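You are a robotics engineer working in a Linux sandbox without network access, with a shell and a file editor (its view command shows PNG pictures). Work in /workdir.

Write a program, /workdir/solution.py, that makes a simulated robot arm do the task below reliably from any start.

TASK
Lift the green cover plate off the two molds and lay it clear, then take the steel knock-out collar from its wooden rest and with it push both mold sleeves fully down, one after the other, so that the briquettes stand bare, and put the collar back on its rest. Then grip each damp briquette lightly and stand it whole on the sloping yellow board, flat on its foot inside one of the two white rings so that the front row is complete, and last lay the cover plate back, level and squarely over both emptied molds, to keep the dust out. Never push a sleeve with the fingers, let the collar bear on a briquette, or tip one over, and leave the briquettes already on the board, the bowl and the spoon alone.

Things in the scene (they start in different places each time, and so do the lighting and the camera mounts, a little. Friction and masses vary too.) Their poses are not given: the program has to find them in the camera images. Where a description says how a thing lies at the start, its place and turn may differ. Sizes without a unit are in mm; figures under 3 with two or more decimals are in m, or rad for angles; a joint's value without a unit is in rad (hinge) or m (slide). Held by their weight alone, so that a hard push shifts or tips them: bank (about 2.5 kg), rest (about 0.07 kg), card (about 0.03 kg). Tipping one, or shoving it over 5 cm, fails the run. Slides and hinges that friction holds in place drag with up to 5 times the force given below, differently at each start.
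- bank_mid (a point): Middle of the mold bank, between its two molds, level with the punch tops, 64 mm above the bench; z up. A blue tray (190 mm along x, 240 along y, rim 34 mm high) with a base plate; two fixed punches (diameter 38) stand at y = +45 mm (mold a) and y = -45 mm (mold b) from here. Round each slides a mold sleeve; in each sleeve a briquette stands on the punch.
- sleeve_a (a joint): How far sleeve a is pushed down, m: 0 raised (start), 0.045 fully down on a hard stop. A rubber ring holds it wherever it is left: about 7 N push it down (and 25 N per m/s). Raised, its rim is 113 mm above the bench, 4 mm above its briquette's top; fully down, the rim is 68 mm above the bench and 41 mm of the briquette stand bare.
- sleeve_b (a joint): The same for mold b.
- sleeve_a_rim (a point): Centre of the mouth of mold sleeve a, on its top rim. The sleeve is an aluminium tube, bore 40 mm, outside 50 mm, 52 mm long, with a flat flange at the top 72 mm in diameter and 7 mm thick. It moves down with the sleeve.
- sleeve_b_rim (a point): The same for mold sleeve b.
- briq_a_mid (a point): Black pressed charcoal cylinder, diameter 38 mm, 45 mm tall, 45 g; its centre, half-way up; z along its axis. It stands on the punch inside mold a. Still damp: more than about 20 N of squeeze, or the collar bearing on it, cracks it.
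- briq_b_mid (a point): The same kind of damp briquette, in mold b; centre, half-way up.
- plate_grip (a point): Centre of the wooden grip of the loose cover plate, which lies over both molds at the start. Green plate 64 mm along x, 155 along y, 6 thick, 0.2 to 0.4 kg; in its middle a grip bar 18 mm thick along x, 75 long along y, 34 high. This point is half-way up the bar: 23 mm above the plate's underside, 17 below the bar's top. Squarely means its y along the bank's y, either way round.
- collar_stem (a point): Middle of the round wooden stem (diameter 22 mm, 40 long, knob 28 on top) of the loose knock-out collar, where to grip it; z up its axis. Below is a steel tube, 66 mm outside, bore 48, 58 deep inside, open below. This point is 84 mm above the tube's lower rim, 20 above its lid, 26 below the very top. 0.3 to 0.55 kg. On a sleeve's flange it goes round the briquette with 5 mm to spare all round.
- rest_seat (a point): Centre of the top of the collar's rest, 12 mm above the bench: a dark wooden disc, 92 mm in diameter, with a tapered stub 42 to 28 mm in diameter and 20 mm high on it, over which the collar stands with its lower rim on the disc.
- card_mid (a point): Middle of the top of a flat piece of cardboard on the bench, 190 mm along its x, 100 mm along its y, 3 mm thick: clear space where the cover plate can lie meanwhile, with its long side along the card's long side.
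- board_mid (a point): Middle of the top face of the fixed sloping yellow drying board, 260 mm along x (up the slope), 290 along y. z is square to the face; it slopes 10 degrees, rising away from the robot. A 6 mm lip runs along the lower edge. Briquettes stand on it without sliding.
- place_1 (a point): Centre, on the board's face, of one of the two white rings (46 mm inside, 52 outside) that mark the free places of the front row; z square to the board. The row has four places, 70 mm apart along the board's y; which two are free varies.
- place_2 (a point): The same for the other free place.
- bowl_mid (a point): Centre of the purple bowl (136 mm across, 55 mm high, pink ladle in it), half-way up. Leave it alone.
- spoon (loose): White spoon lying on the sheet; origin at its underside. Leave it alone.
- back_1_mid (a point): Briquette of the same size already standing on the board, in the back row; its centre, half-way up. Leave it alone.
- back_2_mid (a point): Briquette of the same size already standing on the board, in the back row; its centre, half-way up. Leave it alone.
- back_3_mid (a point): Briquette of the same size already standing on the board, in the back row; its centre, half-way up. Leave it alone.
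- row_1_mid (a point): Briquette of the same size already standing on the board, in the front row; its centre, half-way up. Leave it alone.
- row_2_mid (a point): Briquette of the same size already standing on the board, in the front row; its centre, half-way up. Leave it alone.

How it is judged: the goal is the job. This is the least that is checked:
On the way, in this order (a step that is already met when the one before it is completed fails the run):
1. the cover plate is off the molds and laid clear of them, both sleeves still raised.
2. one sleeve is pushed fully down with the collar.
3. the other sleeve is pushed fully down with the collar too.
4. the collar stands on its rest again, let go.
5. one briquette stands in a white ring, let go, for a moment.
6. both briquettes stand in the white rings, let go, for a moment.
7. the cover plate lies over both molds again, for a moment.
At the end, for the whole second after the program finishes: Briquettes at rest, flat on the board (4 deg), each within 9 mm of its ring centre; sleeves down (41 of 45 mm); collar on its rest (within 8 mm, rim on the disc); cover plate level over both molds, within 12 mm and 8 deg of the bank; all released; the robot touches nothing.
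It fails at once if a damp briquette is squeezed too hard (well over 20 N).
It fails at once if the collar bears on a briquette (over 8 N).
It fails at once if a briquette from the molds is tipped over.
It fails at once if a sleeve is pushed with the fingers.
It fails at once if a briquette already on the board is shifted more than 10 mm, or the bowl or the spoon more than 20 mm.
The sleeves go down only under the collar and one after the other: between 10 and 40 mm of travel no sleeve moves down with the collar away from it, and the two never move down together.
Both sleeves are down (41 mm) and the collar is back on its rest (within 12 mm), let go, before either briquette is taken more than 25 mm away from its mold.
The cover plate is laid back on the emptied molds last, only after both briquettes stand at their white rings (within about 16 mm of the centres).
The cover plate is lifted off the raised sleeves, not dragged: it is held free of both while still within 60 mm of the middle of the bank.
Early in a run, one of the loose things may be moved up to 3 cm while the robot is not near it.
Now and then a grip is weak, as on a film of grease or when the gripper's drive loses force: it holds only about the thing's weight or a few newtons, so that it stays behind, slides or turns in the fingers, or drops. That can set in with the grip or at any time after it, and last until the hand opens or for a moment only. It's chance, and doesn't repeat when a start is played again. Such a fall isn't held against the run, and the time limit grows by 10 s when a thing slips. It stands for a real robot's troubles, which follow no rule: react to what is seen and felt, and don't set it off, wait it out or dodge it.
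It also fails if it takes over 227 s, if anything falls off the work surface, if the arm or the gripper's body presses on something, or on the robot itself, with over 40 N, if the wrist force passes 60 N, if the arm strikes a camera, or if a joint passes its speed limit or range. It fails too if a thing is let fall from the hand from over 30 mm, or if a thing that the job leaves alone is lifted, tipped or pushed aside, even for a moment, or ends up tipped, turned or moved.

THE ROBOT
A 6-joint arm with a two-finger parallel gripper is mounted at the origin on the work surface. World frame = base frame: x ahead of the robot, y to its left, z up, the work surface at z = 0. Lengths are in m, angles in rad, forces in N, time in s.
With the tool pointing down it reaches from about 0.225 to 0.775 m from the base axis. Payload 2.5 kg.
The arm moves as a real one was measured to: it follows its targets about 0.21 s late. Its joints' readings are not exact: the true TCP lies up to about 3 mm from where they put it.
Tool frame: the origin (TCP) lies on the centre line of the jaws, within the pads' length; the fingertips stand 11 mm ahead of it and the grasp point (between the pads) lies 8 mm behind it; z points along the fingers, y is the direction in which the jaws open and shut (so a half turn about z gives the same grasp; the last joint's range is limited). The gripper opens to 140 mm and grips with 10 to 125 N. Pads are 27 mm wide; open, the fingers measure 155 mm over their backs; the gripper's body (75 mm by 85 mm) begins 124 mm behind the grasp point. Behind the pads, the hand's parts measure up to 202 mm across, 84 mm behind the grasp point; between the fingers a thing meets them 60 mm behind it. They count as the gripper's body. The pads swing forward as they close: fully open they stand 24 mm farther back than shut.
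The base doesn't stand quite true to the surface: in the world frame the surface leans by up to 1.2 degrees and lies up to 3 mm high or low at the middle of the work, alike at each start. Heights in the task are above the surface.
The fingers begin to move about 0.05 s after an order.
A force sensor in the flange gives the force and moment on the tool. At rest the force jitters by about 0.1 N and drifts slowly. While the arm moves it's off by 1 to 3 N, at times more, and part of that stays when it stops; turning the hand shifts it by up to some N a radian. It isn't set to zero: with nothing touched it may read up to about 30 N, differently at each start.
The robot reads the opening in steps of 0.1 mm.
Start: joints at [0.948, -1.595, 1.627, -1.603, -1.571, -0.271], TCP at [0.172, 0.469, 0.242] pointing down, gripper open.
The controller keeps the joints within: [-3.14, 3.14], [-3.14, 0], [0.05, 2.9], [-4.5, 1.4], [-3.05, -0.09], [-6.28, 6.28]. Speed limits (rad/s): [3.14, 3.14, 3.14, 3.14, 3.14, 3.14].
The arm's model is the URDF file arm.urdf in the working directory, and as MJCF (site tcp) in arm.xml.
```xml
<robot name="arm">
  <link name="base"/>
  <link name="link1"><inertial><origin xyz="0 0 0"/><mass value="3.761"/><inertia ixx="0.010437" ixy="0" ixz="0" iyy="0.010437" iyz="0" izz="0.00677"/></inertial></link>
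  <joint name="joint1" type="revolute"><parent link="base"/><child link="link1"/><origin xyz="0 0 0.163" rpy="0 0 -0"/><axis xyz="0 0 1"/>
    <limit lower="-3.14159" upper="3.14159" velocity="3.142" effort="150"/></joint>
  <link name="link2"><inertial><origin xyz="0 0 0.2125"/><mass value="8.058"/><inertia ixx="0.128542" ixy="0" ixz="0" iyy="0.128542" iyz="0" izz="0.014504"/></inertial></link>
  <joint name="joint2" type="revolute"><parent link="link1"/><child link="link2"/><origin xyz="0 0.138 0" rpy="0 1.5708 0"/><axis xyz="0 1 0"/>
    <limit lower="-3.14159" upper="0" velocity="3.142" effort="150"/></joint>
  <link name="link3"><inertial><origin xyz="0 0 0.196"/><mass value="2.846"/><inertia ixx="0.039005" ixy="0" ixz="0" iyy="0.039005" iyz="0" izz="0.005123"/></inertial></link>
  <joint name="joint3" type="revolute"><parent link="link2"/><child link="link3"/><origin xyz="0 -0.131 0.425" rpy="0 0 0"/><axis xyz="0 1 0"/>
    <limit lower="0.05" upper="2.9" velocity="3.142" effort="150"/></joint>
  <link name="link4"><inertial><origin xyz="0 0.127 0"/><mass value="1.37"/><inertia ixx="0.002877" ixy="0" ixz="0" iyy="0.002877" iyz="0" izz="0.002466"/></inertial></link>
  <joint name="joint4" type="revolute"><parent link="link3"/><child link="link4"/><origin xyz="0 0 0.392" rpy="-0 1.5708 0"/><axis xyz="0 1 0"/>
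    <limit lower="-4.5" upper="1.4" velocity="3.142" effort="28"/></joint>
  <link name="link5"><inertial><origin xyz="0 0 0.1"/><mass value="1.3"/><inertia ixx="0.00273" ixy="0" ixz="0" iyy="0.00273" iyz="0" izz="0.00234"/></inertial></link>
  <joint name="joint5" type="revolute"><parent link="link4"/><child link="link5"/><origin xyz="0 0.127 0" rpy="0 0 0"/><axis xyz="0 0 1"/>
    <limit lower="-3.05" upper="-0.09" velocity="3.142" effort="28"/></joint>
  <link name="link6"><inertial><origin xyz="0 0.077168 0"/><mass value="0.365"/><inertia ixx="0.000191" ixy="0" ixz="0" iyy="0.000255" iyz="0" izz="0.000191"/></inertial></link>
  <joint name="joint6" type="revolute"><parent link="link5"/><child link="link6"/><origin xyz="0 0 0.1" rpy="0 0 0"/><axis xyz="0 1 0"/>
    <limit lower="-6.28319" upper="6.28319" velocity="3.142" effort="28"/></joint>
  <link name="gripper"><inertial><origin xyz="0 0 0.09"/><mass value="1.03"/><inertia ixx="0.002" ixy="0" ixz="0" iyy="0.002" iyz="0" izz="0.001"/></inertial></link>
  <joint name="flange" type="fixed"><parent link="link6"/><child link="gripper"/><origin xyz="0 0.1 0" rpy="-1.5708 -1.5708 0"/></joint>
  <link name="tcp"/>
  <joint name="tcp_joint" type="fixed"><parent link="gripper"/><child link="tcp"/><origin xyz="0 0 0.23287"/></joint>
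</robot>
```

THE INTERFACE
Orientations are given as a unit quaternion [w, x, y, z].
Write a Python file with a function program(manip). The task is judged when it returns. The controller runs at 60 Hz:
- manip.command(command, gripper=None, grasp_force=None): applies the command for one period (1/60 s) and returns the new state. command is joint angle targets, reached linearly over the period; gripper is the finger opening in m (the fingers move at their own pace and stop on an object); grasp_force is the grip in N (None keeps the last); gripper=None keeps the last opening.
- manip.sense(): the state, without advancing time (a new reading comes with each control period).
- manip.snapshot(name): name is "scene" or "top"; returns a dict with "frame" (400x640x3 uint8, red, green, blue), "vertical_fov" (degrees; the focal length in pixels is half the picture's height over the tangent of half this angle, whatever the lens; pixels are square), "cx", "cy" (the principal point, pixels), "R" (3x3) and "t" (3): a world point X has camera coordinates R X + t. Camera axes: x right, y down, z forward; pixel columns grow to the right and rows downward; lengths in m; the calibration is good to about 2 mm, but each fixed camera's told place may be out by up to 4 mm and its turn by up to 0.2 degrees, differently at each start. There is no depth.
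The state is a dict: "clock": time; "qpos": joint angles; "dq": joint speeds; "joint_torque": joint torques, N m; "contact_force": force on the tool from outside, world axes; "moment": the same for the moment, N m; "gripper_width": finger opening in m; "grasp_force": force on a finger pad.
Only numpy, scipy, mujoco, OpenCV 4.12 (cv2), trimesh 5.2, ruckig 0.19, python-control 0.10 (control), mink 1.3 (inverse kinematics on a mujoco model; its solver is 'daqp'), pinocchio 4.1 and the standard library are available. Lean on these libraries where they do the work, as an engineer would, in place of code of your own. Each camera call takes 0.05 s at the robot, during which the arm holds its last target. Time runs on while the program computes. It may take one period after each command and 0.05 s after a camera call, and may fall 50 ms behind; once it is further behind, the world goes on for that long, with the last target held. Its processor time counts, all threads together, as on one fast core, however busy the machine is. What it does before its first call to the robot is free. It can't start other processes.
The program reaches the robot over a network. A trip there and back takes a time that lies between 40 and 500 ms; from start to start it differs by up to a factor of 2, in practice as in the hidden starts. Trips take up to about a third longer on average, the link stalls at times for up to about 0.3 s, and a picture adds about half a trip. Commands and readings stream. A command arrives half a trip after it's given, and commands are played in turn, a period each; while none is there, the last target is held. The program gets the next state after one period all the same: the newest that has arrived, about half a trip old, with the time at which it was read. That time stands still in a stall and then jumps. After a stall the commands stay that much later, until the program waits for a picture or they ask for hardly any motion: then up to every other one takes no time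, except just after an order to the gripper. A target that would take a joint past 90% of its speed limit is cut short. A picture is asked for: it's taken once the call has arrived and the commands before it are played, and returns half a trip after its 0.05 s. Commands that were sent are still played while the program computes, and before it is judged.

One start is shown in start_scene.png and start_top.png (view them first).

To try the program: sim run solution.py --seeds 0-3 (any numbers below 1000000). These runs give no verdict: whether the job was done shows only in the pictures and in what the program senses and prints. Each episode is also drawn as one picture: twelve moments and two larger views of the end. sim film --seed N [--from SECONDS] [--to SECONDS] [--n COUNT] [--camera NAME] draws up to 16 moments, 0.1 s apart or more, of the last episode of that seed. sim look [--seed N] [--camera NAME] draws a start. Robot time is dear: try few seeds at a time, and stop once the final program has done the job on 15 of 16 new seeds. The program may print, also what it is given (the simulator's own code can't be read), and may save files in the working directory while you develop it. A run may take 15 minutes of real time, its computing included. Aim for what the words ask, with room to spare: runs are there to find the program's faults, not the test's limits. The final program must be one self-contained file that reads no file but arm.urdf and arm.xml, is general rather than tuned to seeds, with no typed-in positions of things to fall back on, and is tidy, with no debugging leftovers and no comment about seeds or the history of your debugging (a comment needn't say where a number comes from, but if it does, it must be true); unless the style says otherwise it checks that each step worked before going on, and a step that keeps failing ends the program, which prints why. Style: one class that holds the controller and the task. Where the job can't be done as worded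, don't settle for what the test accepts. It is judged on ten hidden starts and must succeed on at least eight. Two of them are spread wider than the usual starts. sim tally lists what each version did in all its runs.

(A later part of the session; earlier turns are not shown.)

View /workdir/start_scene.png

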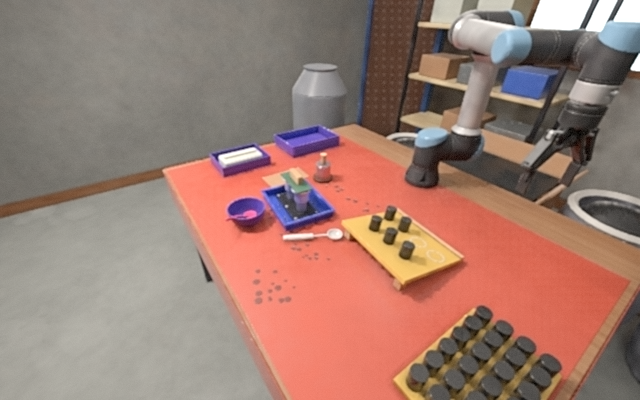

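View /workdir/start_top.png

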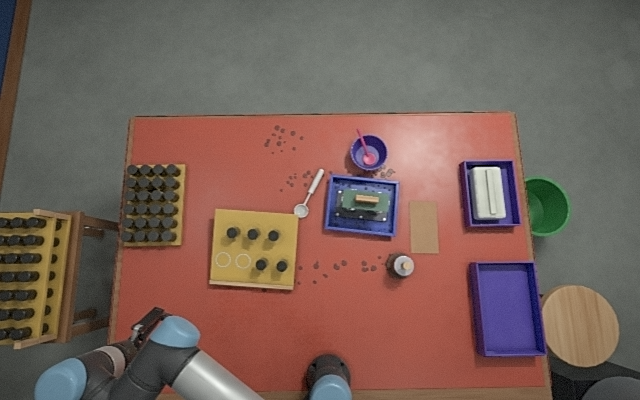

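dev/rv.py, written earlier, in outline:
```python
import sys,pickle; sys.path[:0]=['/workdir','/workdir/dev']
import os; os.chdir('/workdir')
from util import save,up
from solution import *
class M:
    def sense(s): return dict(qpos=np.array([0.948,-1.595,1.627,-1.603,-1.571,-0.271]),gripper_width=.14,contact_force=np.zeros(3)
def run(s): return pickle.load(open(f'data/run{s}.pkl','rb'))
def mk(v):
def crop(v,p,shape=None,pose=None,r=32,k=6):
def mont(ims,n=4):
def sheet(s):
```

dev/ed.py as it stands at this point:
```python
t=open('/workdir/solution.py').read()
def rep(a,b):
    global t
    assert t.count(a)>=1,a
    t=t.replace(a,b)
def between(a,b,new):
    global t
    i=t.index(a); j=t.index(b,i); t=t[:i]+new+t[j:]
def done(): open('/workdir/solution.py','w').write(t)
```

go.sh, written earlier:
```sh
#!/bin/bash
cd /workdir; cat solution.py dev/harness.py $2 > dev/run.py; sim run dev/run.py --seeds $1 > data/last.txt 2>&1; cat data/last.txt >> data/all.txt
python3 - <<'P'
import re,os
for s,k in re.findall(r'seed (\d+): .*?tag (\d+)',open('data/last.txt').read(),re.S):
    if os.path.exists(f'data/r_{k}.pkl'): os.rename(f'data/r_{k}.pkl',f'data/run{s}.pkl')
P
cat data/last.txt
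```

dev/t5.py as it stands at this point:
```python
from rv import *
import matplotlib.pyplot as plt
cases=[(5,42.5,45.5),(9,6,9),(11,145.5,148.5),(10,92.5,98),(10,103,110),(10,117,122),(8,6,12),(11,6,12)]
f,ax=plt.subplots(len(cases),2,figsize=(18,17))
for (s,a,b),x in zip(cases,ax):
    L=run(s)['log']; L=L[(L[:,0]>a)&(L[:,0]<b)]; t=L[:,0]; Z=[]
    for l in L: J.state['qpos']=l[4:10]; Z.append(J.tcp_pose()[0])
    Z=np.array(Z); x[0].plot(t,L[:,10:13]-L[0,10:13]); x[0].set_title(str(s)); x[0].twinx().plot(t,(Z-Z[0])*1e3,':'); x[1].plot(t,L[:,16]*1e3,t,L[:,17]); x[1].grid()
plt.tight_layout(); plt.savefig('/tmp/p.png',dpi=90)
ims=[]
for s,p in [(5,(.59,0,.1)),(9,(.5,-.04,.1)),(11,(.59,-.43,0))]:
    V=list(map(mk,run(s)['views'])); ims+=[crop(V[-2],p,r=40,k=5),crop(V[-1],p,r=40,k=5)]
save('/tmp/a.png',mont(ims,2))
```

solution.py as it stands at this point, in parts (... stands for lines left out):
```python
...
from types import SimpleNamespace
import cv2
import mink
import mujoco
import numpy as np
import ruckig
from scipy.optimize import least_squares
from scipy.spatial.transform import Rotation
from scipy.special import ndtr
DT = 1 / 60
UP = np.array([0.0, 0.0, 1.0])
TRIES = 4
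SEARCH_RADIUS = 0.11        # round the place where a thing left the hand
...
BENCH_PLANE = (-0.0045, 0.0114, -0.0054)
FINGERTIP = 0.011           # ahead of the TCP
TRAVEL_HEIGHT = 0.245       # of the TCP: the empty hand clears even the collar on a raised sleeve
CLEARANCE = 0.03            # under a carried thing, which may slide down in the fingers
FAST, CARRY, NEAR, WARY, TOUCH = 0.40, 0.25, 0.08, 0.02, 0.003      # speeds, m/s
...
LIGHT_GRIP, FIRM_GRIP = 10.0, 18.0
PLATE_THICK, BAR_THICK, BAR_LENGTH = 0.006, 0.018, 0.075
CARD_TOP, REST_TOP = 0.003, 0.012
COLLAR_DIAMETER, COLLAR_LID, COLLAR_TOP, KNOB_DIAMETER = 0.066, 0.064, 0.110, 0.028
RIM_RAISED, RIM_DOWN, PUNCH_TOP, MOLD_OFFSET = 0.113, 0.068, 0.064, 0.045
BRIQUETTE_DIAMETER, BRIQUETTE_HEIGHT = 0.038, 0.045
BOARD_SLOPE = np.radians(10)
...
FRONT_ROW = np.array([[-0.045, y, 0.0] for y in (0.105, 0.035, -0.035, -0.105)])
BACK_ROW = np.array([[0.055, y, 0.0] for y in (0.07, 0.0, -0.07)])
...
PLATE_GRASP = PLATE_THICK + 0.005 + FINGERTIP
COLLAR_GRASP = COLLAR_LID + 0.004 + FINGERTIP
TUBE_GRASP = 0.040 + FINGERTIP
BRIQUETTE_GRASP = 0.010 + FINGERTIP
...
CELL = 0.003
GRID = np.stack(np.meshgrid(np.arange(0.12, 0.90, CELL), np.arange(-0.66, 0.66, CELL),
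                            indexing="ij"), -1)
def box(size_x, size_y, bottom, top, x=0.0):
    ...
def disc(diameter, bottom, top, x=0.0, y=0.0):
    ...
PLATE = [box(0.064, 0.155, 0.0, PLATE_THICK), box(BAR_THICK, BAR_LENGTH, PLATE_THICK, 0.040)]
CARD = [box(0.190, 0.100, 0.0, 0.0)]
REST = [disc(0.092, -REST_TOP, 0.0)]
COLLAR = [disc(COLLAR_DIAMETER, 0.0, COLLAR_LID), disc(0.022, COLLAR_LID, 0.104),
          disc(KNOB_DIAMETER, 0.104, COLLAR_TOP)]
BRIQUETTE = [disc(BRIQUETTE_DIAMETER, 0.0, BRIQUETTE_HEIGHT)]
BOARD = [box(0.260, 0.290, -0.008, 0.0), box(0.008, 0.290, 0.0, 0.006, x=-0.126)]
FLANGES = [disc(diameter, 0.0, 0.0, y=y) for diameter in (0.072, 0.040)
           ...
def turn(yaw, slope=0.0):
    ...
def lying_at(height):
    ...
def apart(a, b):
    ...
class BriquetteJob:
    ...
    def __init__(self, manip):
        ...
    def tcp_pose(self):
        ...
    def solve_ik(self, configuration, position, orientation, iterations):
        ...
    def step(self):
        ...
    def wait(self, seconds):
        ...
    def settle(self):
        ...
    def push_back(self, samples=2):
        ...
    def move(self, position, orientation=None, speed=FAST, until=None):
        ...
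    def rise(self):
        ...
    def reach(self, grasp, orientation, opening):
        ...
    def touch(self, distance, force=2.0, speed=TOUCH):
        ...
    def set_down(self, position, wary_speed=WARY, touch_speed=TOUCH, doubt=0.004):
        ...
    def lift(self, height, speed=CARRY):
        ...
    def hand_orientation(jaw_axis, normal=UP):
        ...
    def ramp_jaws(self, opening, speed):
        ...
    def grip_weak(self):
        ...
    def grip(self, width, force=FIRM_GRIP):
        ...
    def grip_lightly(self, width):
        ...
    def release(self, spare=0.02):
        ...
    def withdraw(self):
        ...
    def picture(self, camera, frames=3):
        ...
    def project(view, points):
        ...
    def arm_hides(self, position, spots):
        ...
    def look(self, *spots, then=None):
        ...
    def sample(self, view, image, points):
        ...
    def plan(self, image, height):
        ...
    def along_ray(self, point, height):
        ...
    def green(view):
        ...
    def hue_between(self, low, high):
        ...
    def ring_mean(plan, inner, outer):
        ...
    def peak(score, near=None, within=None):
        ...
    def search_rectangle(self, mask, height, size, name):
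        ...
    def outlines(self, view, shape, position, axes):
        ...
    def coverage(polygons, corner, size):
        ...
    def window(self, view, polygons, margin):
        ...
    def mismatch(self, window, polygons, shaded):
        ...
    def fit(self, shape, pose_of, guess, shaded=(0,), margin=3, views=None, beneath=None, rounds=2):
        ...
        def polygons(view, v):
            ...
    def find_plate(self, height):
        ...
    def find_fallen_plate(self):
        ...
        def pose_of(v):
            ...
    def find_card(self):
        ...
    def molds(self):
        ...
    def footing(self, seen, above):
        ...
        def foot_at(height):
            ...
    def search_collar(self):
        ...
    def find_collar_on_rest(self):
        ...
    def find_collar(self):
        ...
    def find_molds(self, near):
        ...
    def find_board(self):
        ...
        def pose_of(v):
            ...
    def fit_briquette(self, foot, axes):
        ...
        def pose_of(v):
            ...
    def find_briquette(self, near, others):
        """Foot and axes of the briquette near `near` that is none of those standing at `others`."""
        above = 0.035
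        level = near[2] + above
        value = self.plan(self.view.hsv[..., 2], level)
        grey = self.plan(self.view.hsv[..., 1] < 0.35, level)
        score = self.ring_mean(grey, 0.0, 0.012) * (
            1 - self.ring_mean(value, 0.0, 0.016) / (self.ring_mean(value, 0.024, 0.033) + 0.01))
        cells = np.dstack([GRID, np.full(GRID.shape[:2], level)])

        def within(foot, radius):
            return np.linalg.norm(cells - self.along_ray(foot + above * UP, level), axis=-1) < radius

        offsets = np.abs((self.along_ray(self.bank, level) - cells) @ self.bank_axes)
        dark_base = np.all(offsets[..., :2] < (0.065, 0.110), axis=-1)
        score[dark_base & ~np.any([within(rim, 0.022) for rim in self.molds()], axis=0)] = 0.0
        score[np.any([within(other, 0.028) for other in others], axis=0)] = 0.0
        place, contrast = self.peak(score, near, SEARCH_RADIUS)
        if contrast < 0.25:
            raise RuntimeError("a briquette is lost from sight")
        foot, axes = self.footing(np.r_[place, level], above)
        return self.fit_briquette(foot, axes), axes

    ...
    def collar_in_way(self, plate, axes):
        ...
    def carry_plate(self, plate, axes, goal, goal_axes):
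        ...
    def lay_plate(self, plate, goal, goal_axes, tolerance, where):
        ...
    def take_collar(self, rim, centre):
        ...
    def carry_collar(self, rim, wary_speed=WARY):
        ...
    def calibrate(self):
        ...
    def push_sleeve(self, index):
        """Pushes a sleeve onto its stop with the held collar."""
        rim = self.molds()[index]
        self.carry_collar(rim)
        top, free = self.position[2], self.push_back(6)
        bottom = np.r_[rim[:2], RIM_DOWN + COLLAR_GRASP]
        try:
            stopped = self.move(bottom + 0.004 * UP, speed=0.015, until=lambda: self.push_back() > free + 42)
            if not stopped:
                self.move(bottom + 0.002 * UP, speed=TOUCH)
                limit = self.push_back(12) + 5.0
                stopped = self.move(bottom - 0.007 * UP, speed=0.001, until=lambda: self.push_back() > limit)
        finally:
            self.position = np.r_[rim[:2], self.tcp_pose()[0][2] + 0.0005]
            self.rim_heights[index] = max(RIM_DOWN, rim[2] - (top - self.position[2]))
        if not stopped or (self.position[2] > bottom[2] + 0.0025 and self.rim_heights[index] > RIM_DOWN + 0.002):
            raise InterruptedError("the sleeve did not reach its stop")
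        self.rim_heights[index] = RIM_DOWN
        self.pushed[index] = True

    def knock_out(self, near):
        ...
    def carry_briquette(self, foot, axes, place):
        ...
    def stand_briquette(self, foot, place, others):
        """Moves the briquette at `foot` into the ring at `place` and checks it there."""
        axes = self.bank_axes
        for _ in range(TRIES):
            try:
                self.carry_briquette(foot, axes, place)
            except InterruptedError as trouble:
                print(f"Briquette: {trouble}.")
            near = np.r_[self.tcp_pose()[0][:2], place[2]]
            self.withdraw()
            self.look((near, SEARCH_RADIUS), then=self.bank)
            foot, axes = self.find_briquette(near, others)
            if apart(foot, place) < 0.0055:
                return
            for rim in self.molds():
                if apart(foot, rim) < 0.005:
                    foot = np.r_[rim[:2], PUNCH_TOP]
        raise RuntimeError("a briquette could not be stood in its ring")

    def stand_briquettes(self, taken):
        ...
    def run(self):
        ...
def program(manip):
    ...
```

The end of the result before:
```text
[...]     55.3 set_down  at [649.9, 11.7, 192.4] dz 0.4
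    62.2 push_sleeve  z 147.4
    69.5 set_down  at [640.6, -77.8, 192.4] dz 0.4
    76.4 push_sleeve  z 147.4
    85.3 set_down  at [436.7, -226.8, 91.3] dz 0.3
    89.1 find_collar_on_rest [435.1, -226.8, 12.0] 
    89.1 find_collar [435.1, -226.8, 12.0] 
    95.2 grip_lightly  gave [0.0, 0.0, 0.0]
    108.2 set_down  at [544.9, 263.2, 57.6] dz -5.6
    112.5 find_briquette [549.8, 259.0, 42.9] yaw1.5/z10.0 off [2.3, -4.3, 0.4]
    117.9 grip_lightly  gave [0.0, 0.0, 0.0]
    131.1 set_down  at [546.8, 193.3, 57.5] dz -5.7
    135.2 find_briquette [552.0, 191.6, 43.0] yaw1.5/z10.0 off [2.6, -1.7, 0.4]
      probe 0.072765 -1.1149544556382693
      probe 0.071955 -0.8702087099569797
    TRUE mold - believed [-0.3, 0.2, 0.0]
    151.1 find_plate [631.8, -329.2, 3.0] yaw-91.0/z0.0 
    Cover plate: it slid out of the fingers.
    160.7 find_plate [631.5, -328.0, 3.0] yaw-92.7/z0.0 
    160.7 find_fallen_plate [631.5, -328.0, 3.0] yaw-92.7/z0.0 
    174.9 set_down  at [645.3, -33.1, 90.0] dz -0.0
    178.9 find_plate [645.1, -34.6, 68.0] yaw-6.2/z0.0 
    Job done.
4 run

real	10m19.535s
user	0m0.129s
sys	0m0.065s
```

```bash
cd /workdir/dev; cat > t5.py <<'E'
from rv import *
import matplotlib.pyplot as plt
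cases=eval(sys.argv[1])
f,ax=plt.subplots(len(cases),3,figsize=(19,2.6*len(cases)),squeeze=False)
for (s,a,b),x in zip(cases,ax):
    L=run(s)['log']; L=L[(L[:,0]>a)&(L[:,0]<b)]; t=L[:,0]; Z=[]
    for l in L: J.state['qpos']=l[4:10]; Z.append(J.tcp_pose()[0])
    Z=np.array(Z); x[0].plot(t,L[:,10:13]-L[0,10:13]); x[0].set_title(str(s)); x[0].twinx().plot(t,Z[:,2]*1e3,'k:'); x[1].plot(t,L[:,16]*1e3,t,L[:,17]); x[1].grid(); x[2].plot(t,L[:,13:16]-L[0,13:16])
plt.tight_layout(); plt.savefig('/tmp/p.png',dpi=90)
E
python3 t5.py "[(8,31,43),(8,46.5,53),(8,53,61),(8,61,72),(12,6.5,10),(12,16.5,20),(12,26.5,31)]"
```

View /tmp/p.png

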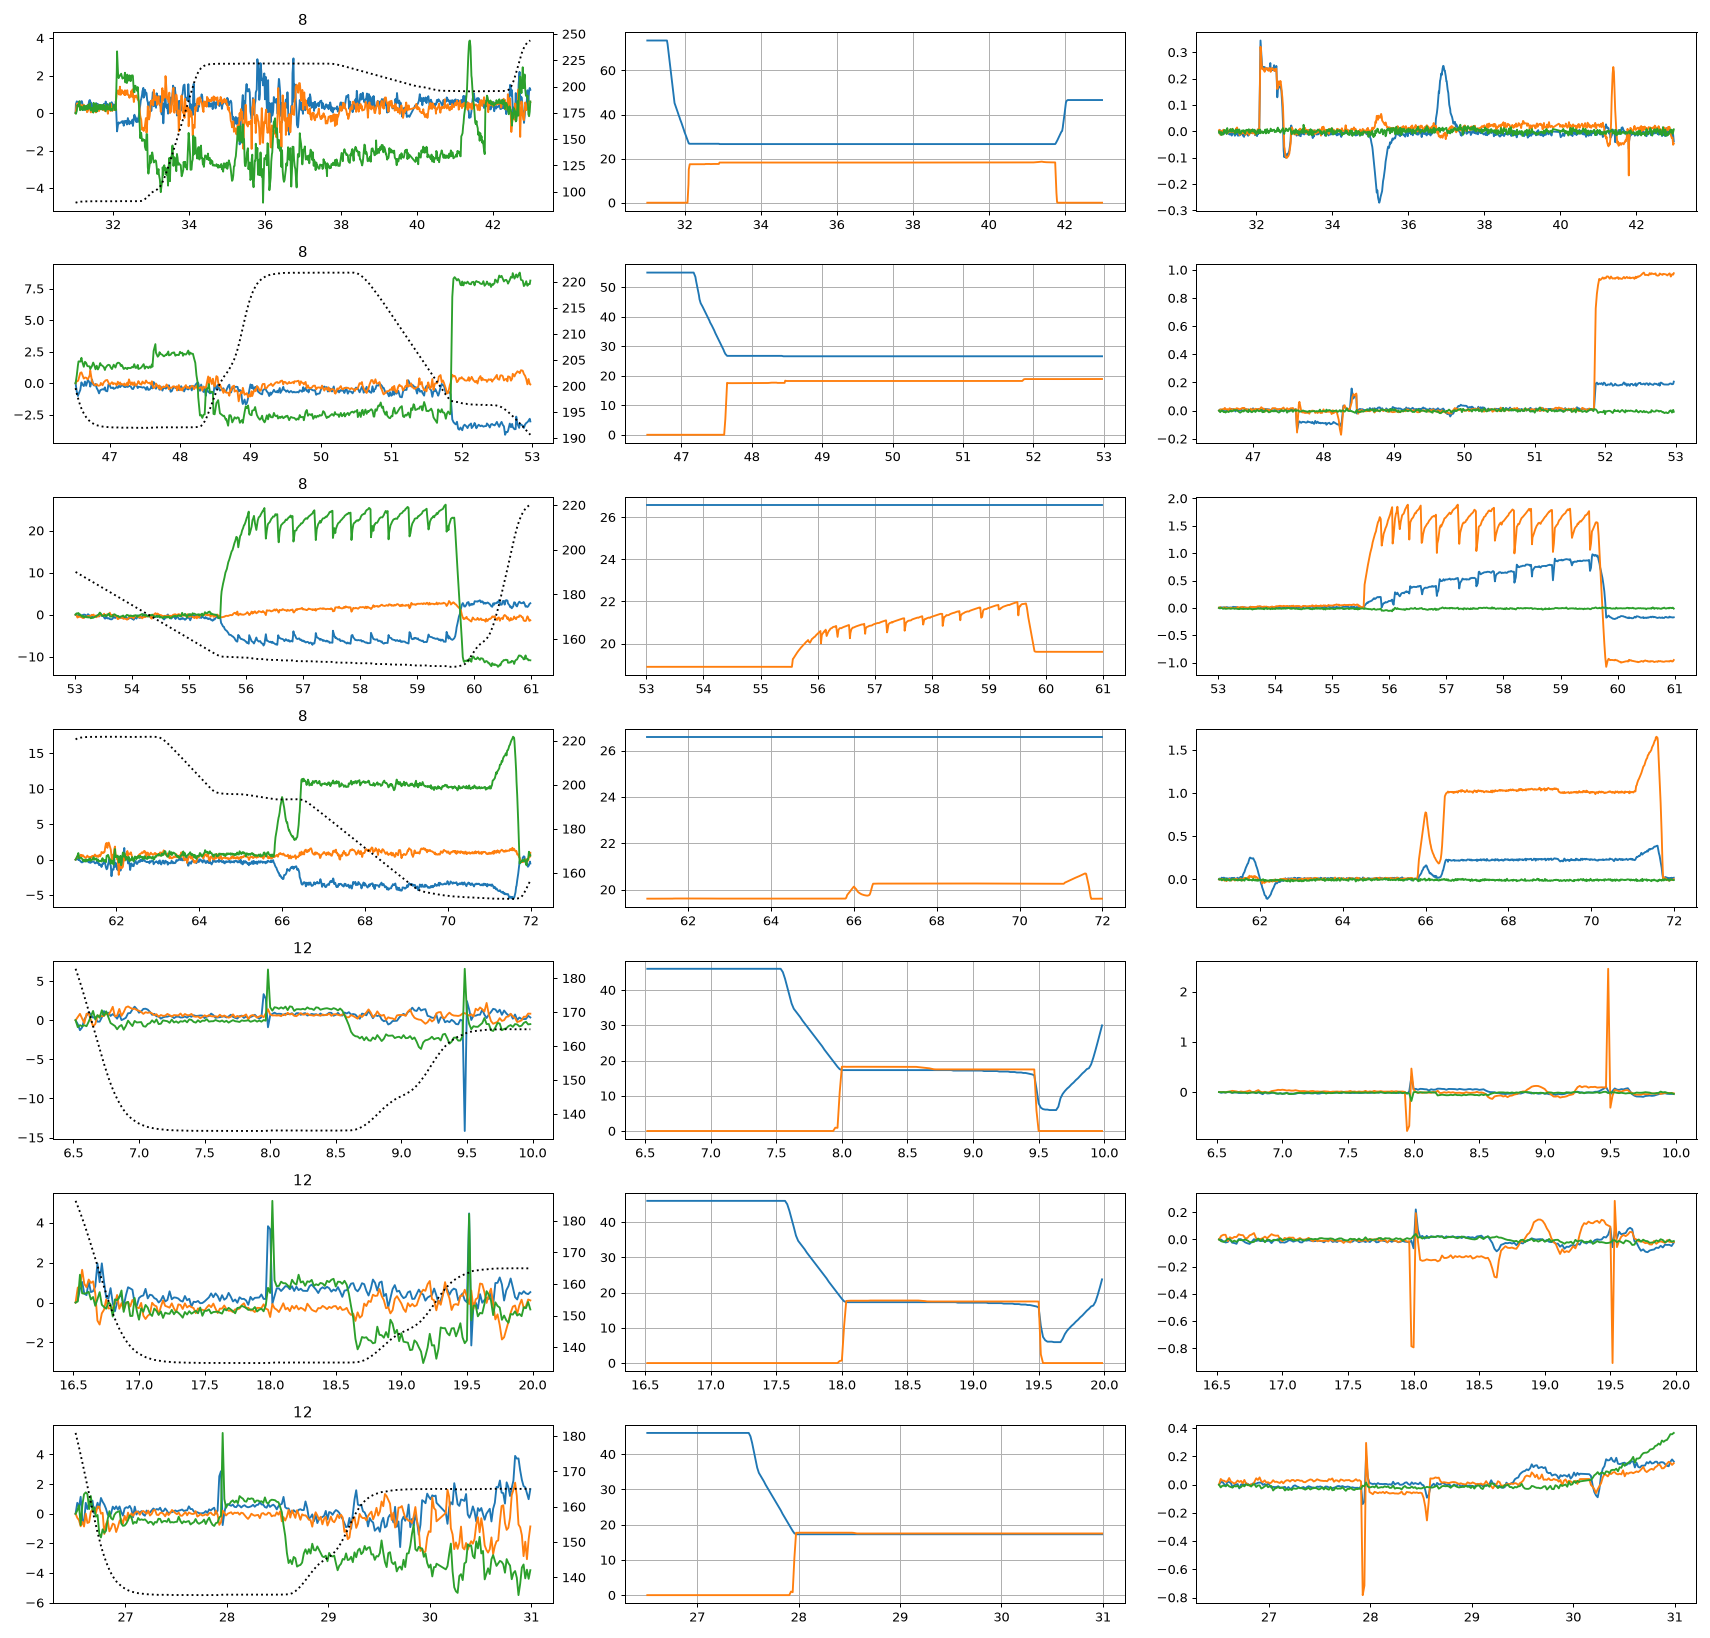

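```bash
cd /workdir/dev; python3 - <<'E'
from ed import *
between("        top, free = self","        self.rim_heights[index] = RIM_DOWN",'''        top, free = self.position[2], self.push_back(6)
        nominal = RIM_DOWN + COLLAR_GRASP
        bottom = np.r_[rim[:2], max(nominal, top - (rim[2] - RIM_DOWN))]
        try:
            stopped = self.move(bottom + 0.004 * UP, speed=0.015, until=lambda: self.push_back() > free + 42)
            if not stopped:
                self.move(bottom + 0.002 * UP, speed=TOUCH)
                limit = self.push_back(12) + 5.0
                stopped = self.move(np.r_[rim[:2], nominal - 0.007], speed=0.001,
                                    until=lambda: self.push_back() > limit)
        finally:
            self.position = np.r_[rim[:2], self.tcp_pose()[0][2] + 0.0005]
            self.rim_heights[index] = max(RIM_DOWN, rim[2] - (top - self.position[2]))
        if not stopped or self.position[2] > bottom[2] + 0.0025:
            raise InterruptedError("the sleeve did not reach its stop")
''')
rep("TRIES = 4","TRIES = 5"); rep("apart(foot, place) < 0.0055","apart(foot, place) < 0.0065"); rep("if contrast < 0.25:","if contrast < 0.28:")
done()
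E
cat > drop.py <<'E'

class Sab:
    def __init__(s,m): s.m=m; s.until=-1; s.n=0; s.j=None; s.todo=dict(DROPS); s.p0=None
    def sense(s): return s.m.sense()
    def snapshot(s,n): return s.m.snapshot(n)
    def command(s,q,w,f):
        j=s.j; s.n+=1
        if j is not None and j.held_width is not None:
            kind={17:'plate',27:'collar',37:'briq',38:'briq'}.get(round(j.held_width*1e3))
            if s.p0 is None: s.p0=j.position.copy()
            if kind in s.todo:
                lo,hi=s.todo[kind]; d=lo+(hi-lo)*((int(j.tag)*7919+len(kind)*31)%100)/100
                if apart(j.tcp_pose()[0],s.p0)>d: del s.todo[kind]; s.until=s.n+9; s.w=j.held_width+.006; print('DROP',kind,fmt(j.tcp_pose()[0]))
        else: s.p0=None
        return s.m.command(q,s.w if s.n<s.until else w,f)
DROPS={'plate':(.04,.2),'collar':(.02,.2),'briq':(.03,.35)}
def program(m):
    m=Sab(m); j=Dev(m); m.j=j
    try: j.run(); print('Job done.')
    except RuntimeError as e: print('Stopped',e)
    except Exception: traceback.print_exc()
    finally:
        j.picture('top',1); j.picture('scene',1); j.dump()
E
cd ..; time dev/go.sh 14-17 dev/drop.py | grep -v drawn
```

```text
seed 14: stopped at 53.13 s: the force at the wrist passed 60 N (53.13 s, 1.61 s of it while the program computed)
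  peaks (forces smoothed over 0.04 s; joint_speed as a share of its limit): {'wrist_N': 67.41, 'joint_speed': 0.7}
  printed:
    tag 5465673
    0.0 find_plate [640.5, -155.9, 113.0] yaw9.9/z0.0 
    0.0 find_card [504.9, -371.8, 3.0] yaw-18.9/z0.0 
    0.0 find_collar_on_rest [346.7, -290.7, 12.0] 
    0.0 find_board [588.3, 191.2, 43.6] yaw6.1/z10.0 [2000.0, 3000.0] 
    4.5 find_plate [640.4, -155.9, 113.0] yaw10.1/z0.0 
    DROP plate [582.8, -248.7, 164.8]
    10.96 GRIP CHANGE f 18.6->1.2 w 18.2 [519.5, -348.6, 165.0]
    10.97 GRIP CHANGE f 1.2->0.0 w 21.2 [517.6, -351.6, 165.0]
    10.99 GRIP CHANGE f 1.0->0.0 w 22.7 [515.7, -354.5, 165.0]
    11.01 GRIP CHANGE f 1.0->0.0 w 23.1 [514.1, -357.2, 165.0]
    11.03 GRIP CHANGE f 1.0->0.0 w 23.2 [512.5, -359.7, 165.0]
    11.04 GRIP CHANGE f 1.0->0.0 w 23.2 [511.1, -361.9, 165.0]
    11.06 GRIP CHANGE f 1.0->0.0 w 23.2 [509.9, -363.9, 165.0]
    11.07 GRIP CHANGE f 1.0->0.0 w 23.2 [508.8, -365.6, 165.0]
    11.09 GRIP CHANGE f 1.0->0.0 w 23.2 [507.8, -367.1, 165.0]
    11.11 GRIP CHANGE f 1.0->0.0 w 22.4 [507.0, -368.4, 165.0]
    11.12 GRIP CHANGE f 1.0->0.0 w 19.2 [506.4, -369.4, 165.0]
    11.14 GRIP CHANGE f 1.0->0.0 w 15.4 [505.9, -370.2, 165.0]
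    Cover plate: it slid out of the fingers.
    15.0 find_plate [540.2, -315.0, 3.0] yaw53.8/z0.0 
    15.0 find_fallen_plate [540.2, -315.0, 3.0] yaw53.8/z0.0 
    27.5 set_down  at [504.9, -371.8, 27.4] dz 2.4
    31.8 find_plate [505.8, -368.6, 3.0] yaw71.4/z0.0 
    32.9 find_collar_on_rest [346.9, -290.6, 12.0] 
    32.9 find_molds [641.0, -156.4, 0.0] yaw9.3/z0.0 
    DROP collar [478.2, -209.8, 222.0]
    46.66 GRIP CHANGE f 17.4->0.2 w 27.5 [579.4, -145.8, 222.0]
    46.67 GRIP CHANGE f 1.0->0.0 w 30.6 [582.9, -143.6, 222.0]
    46.69 GRIP CHANGE f 1.0->0.0 w 32.1 [586.5, -141.4, 222.0]
    46.71 GRIP CHANGE f 1.0->0.0 w 32.5 [590.0, -139.2, 222.0]
    46.73 GRIP CHANGE f 1.0->0.0 w 32.7 [593.5, -137.0, 222.0]
    46.74 GRIP CHANGE f 1.0->0.0 w 32.7 [597.1, -134.8, 222.0]
    46.76 GRIP CHANGE f 1.0->0.0 w 32.7 [600.6, -132.6, 222.0]
    46.77 GRIP CHANGE f 1.0->0.0 w 32.7 [604.0, -130.5, 222.0]
    46.79 GRIP CHANGE f 1.0->0.0 w 32.7 [607.4, -128.4, 222.0]
    46.81 GRIP CHANGE f 1.0->0.0 w 31.9 [610.6, -126.4, 222.0]
    46.83 GRIP CHANGE f 1.0->0.0 w 28.6 [613.7, -124.4, 222.0]
    46.84 GRIP CHANGE f 1.0->0.0 w 24.8 [616.6, -122.6, 222.0]
    Collar: it slid out of the fingers.
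    50.3 find_collar [592.7, -230.1, 12.0] 
seed 15: ran (98.21 s, 2.42 s of it while the program computed)
  peaks (forces smoothed over 0.04 s; joint_speed as a share of its limit): {'wrist_N': 30.99, 'joint_speed': 0.62}
  printed:
    tag 1785005
    0.0 find_plate [475.0, -90.0, 113.0] yaw-11.2/z0.0 
    0.0 find_card [547.2, -356.5, 3.0] yaw5.7/z0.0 
    0.0 find_collar_on_rest [400.6, -426.3, 12.0] 
    0.0 find_board [531.2, 252.1, 41.1] yaw1.4/z10.0 [0.0, 3000.0] 
    4.5 find_plate [474.8, -89.8, 113.0] yaw-11.2/z0.0 
    DROP plate [506.7, -206.3, 164.9]
    10.86 GRIP CHANGE f 17.9->0.8 w 18.2 [526.0, -278.6, 165.0]
    10.88 GRIP CHANGE f 1.0->0.0 w 21.2 [526.8, -281.3, 165.0]
    10.88 GRIP CHANGE f 1.0->0.0 w 22.1 [527.5, -284.0, 165.0]
    10.91 GRIP CHANGE f 1.0->0.0 w 23.1 [528.2, -286.7, 165.0]
    10.93 GRIP CHANGE f 1.0->0.0 w 23.2 [529.0, -289.4, 165.0]
    10.94 GRIP CHANGE f 1.0->0.0 w 23.2 [529.7, -292.1, 165.0]
    10.96 GRIP CHANGE f 1.0->0.0 w 23.2 [530.4, -294.9, 165.0]
    10.97 GRIP CHANGE f 1.0->0.0 w 23.2 [531.2, -297.6, 165.0]
    10.99 GRIP CHANGE f 1.0->0.0 w 23.2 [531.9, -300.3, 165.0]
    11.01 GRIP CHANGE f 1.0->0.0 w 22.4 [532.6, -303.0, 165.0]
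    11.02 GRIP CHANGE f 1.0->0.0 w 20.9 [533.4, -305.7, 165.0]
    11.04 GRIP CHANGE f 1.0->0.0 w 15.4 [534.1, -308.4, 165.0]
    Cover plate: it slid out of the fingers.
    14.9 find_fallen_plate [513.2, -265.4, 6.3] yaw60.1/z17.9 
    Cover plate: the jaws did not take hold.
    25.6 find_fallen_plate [509.6, -268.5, 1.9] yaw62.5/z9.6 
    39.4 set_down  at [547.2, -356.5, 32.9] dz 7.9
    43.7 find_plate [553.4, -358.7, 3.0] yaw-84.6/z0.0 
    43.7 find_fallen_plate [553.4, -358.7, 3.0] yaw-84.6/z0.0 
    45.6 find_collar_on_rest [400.6, -426.3, 12.0] 
    45.6 find_molds [475.0, -90.2, 0.0] yaw-11.2/z0.0 
    DROP collar [437.1, -262.8, 221.7]
    59.31 GRIP CHANGE f 17.5->0.2 w 27.5 [460.0, -154.6, 222.0]
    59.33 GRIP CHANGE f 1.0->0.0 w 30.6 [460.9, -150.6, 222.0]
    59.34 GRIP CHANGE f 1.0->0.0 w 32.1 [461.8, -146.5, 222.0]
    59.36 GRIP CHANGE f 1.0->0.0 w 32.5 [462.7, -142.4, 222.0]
    59.38 GRIP CHANGE f 1.0->0.0 w 32.7 [463.6, -138.4, 222.0]
    59.39 GRIP CHANGE f 1.0->0.0 w 32.7 [464.5, -134.3, 222.0]
    59.41 GRIP CHANGE f 1.0->0.0 w 32.7 [465.4, -130.2, 222.0]
    59.42 GRIP CHANGE f 1.0->0.0 w 32.7 [466.3, -126.1, 222.0]
    59.44 GRIP CHANGE f 1.0->0.0 w 32.7 [467.2, -122.1, 222.0]
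    59.46 GRIP CHANGE f 1.0->0.0 w 31.9 [468.1, -118.0, 222.0]
    59.48 GRIP CHANGE f 1.0->0.0 w 28.6 [468.9, -113.9, 222.0]
    59.49 GRIP CHANGE f 1.0->0.0 w 24.8 [469.8, -109.9, 222.0]
    Collar: it slid out of the fingers.
    62.6 find_collar [527.3, -345.0, 0.0] 
    Collar: the jaws did not take hold.
    71.3 find_collar [533.4, -347.1, 0.0] 
    Collar: the jaws did not take hold.
    79.5 find_collar [558.9, -349.0, 0.0] 
    Collar: the jaws did not take hold.
    87.9 find_collar [561.1, -351.5, 0.0] 
    Collar: the jaws did not take hold.
    96.4 find_collar [561.2, -352.7, 0.0] 
    Stopped the sleeves could not be knocked out and the collar put back
seed 16: ran (59.46 s, 2.75 s of it while the program computed)
  peaks (forces smoothed over 0.04 s; joint_speed as a share of its limit): {'wrist_N': 32.47, 'joint_speed': 0.44}
  printed:
    tag 4925012
    0.0 find_plate [628.6, -188.0, 113.0] yaw-3.5/z0.0 
    0.0 find_card [515.0, -429.8, 3.0] yaw5.9/z0.0 
    0.0 find_collar_on_rest [395.4, -210.2, 12.0] 
    0.0 find_board [567.7, 316.5, 35.8] yaw-1.3/z10.0 [0.0, 2000.0] 
    4.8 find_plate [628.6, -188.0, 113.0] yaw-3.6/z0.0 
    DROP plate [554.4, -346.7, 164.8]
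    11.85 GRIP CHANGE f 18.3->0.9 w 18.2 [519.7, -419.9, 165.0]
    11.87 GRIP CHANGE f 1.0->0.0 w 21.2 [518.9, -421.6, 165.0]
    11.89 GRIP CHANGE f 1.0->0.0 w 23.0 [518.2, -423.2, 165.0]
    11.90 GRIP CHANGE f 1.0->0.0 w 23.1 [517.5, -424.6, 165.0]
    11.92 GRIP CHANGE f 1.0->0.0 w 23.2 [516.9, -425.8, 165.0]
    11.93 GRIP CHANGE f 1.0->0.0 w 23.2 [516.4, -426.8, 165.0]
    11.95 GRIP CHANGE f 1.0->0.0 w 23.2 [516.0, -427.7, 165.0]
    11.97 GRIP CHANGE f 1.0->0.0 w 23.2 [515.7, -428.4, 165.0]
    11.98 GRIP CHANGE f 1.0->0.0 w 23.2 [515.5, -428.9, 165.0]
    12.01 GRIP CHANGE f 1.0->0.0 w 20.9 [515.3, -429.3, 165.0]
    12.03 GRIP CHANGE f 1.0->0.0 w 17.4 [515.2, -429.5, 165.0]
    12.03 GRIP CHANGE f 1.0->0.0 w 15.4 [515.1, -429.7, 165.0]
    Cover plate: it slid out of the fingers.
    15.9 find_fallen_plate [538.8, -409.4, 20.9] yaw-90.2/z9.1 
    Cover plate: the jaws did not take hold.
    25.6 find_fallen_plate [539.9, -415.9, 16.9] yaw-86.7/z9.2 
    Cover plate: the jaws did not take hold.
    35.3 find_fallen_plate [541.3, -423.8, 13.6] yaw-84.3/z9.7 
    Cover plate: the jaws did not take hold.
    46.0 find_fallen_plate [543.8, -432.0, 10.7] yaw-83.9/z9.8 
    Cover plate: the jaws did not take hold.
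    56.8 find_fallen_plate [543.7, -433.2, 25.6] yaw-80.6/z14.5 
    Stopped the cover plate could not be laid on the card
seed 17: ran (127.82 s, 1.79 s of it while the program computed)
  peaks (forces smoothed over 0.04 s; joint_speed as a share of its limit): {'wrist_N': 11.53, 'joint_speed': 0.57}
  printed:
    tag 10935522
    0.0 find_plate [475.8, -76.1, 113.0] yaw-2.1/z0.0 
    0.0 find_card [577.7, -390.3, 3.0] yaw-4.7/z0.0 
    0.0 find_collar_on_rest [423.8, -430.6, 12.0] 
    0.0 find_board [413.4, 346.0, 42.8] yaw-3.9/z10.0 [1000.0, 2000.0] 
    4.2 find_plate [475.9, -76.0, 113.0] yaw-2.0/z0.0 
    DROP plate [526.1, -228.5, 165.1]
    10.40 GRIP CHANGE f 17.7->1.0 w 18.2 [554.2, -317.5, 165.0]
    10.41 GRIP CHANGE f 1.0->0.0 w 19.6 [555.4, -321.4, 165.0]
    10.43 GRIP CHANGE f 1.0->0.0 w 22.7 [556.7, -325.3, 165.0]
    10.45 GRIP CHANGE f 1.0->0.0 w 23.1 [558.0, -329.2, 165.0]
    10.47 GRIP CHANGE f 1.0->0.0 w 23.2 [559.2, -333.1, 165.0]
    10.47 GRIP CHANGE f 1.0->0.0 w 23.2 [560.5, -337.0, 165.0]
    10.49 GRIP CHANGE f 1.0->0.0 w 23.2 [561.8, -340.9, 165.0]
    10.52 GRIP CHANGE f 1.0->0.0 w 23.2 [563.0, -344.9, 165.0]
    10.53 GRIP CHANGE f 1.0->0.0 w 23.2 [564.3, -348.8, 165.0]
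    10.55 GRIP CHANGE f 1.0->0.0 w 22.4 [565.5, -352.7, 165.0]
    10.56 GRIP CHANGE f 1.0->0.0 w 20.9 [566.8, -356.5, 165.0]
    10.58 GRIP CHANGE f 1.0->0.0 w 15.4 [568.0, -360.2, 165.0]
    10.59 GRIP CHANGE f 1.0->0.0 w 13.4 [569.2, -363.8, 165.0]
    Cover plate: it slid out of the fingers.
    14.2 find_plate [552.1, -290.5, 3.0] yaw58.2/z0.0 
    14.2 find_fallen_plate [552.1, -290.5, 3.0] yaw58.2/z0.0 
    25.9 set_down  at [577.7, -390.3, 28.2] dz 3.2
    30.0 find_plate [575.7, -388.4, 3.0] yaw-95.0/z0.0 
    30.0 find_fallen_plate [575.7, -388.4, 3.0] yaw-95.0/z0.0 
    32.4 find_collar_on_rest [423.8, -430.5, 12.0] 
    32.4 find_molds [476.2, -76.4, 0.0] yaw-2.1/z0.0 
    DROP collar [428.1, -399.4, 221.5]
    45.62 GRIP CHANGE f 17.5->0.0 w 30.6 [440.5, -307.7, 222.0]
    45.63 GRIP CHANGE f 1.0->0.0 w 32.1 [441.0, -303.6, 222.0]
    45.65 GRIP CHANGE f 1.0->0.0 w 32.5 [441.6, -299.4, 222.0]
    45.66 GRIP CHANGE f 1.0->0.0 w 32.7 [442.1, -295.3, 222.0]
    45.68 GRIP CHANGE f 1.0->0.0 w 32.7 [442.7, -291.2, 222.0]
    45.70 GRIP CHANGE f 1.0->0.0 w 32.7 [443.3, -287.1, 222.0]
    45.72 GRIP CHANGE f 1.0->0.0 w 32.7 [443.8, -282.9, 222.0]
    45.73 GRIP CHANGE f 1.0->0.0 w 32.7 [444.4, -278.8, 222.0]
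    45.75 GRIP CHANGE f 1.0->0.0 w 31.9 [444.9, -274.7, 222.0]
    45.77 GRIP CHANGE f 1.0->0.0 w 28.6 [445.5, -270.5, 222.0]
    45.78 GRIP CHANGE f 1.0->0.0 w 24.8 [446.1, -266.4, 222.0]
    Collar: it slid out of the fingers.
    48.8 find_collar [432.1, -338.8, 0.0] 
    69.0 set_down  at [477.9, -31.5, 191.9] dz -0.1
    72.2 find_collar [473.3, -30.2, 113.0] 
    75.5 calibrate  shift [4.6, -1.3, -0.0]
    81.6 set_down  at [482.5, -32.7, 192.4] dz 0.4
    88.2 push_sleeve  z 147.6
    95.1 set_down  at [479.1, -122.7, 192.5] dz 0.5
    101.7 push_sleeve  z 147.7
    110.0 set_down  at [423.8, -430.5, 92.7] dz 1.7
    113.8 find_collar_on_rest [423.6, -428.3, 12.0] 
    113.8 find_collar [423.6, -428.3, 12.0] 
    119.8 grip_lightly  gave [0.0, 0.0, 0.0]
    DROP briq [442.3, 129.6, 160.0]
    122.03 GRIP CHANGE f 9.7->0.0 w 38.3 [418.1, 220.7, 160.0]
    122.05 GRIP CHANGE f 1.0->0.0 w 41.4 [417.1, 224.7, 160.0]
    122.07 GRIP CHANGE f 1.0->0.0 w 42.9 [416.1, 228.8, 160.0]
    122.08 GRIP CHANGE f 1.0->0.0 w 43.3 [415.0, 232.8, 160.0]
    122.10 GRIP CHANGE f 1.0->0.0 w 43.5 [414.0, 236.8, 160.0]
    122.12 GRIP CHANGE f 1.0->0.0 w 43.5 [413.0, 240.9, 160.0]
    122.13 GRIP CHANGE f 1.0->0.0 w 43.5 [412.0, 244.9, 160.0]
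    122.14 GRIP CHANGE f 1.0->0.0 w 43.5 [410.9, 248.9, 160.0]
    122.17 GRIP CHANGE f 1.0->0.0 w 43.5 [409.9, 253.0, 160.0]
    122.17 GRIP CHANGE f 1.0->0.0 w 43.5 [408.9, 257.0, 160.0]
    122.19 GRIP CHANGE f 1.0->0.0 w 41.2 [407.9, 261.1, 160.0]
    122.21 GRIP CHANGE f 1.0->0.0 w 37.7 [406.8, 265.1, 160.0]
    Briquette: it slid out of the fingers.
    Stopped a briquette is lost from sight
4 run

real	7m20.485s
user	0m0.136s
sys	0m0.062s
```

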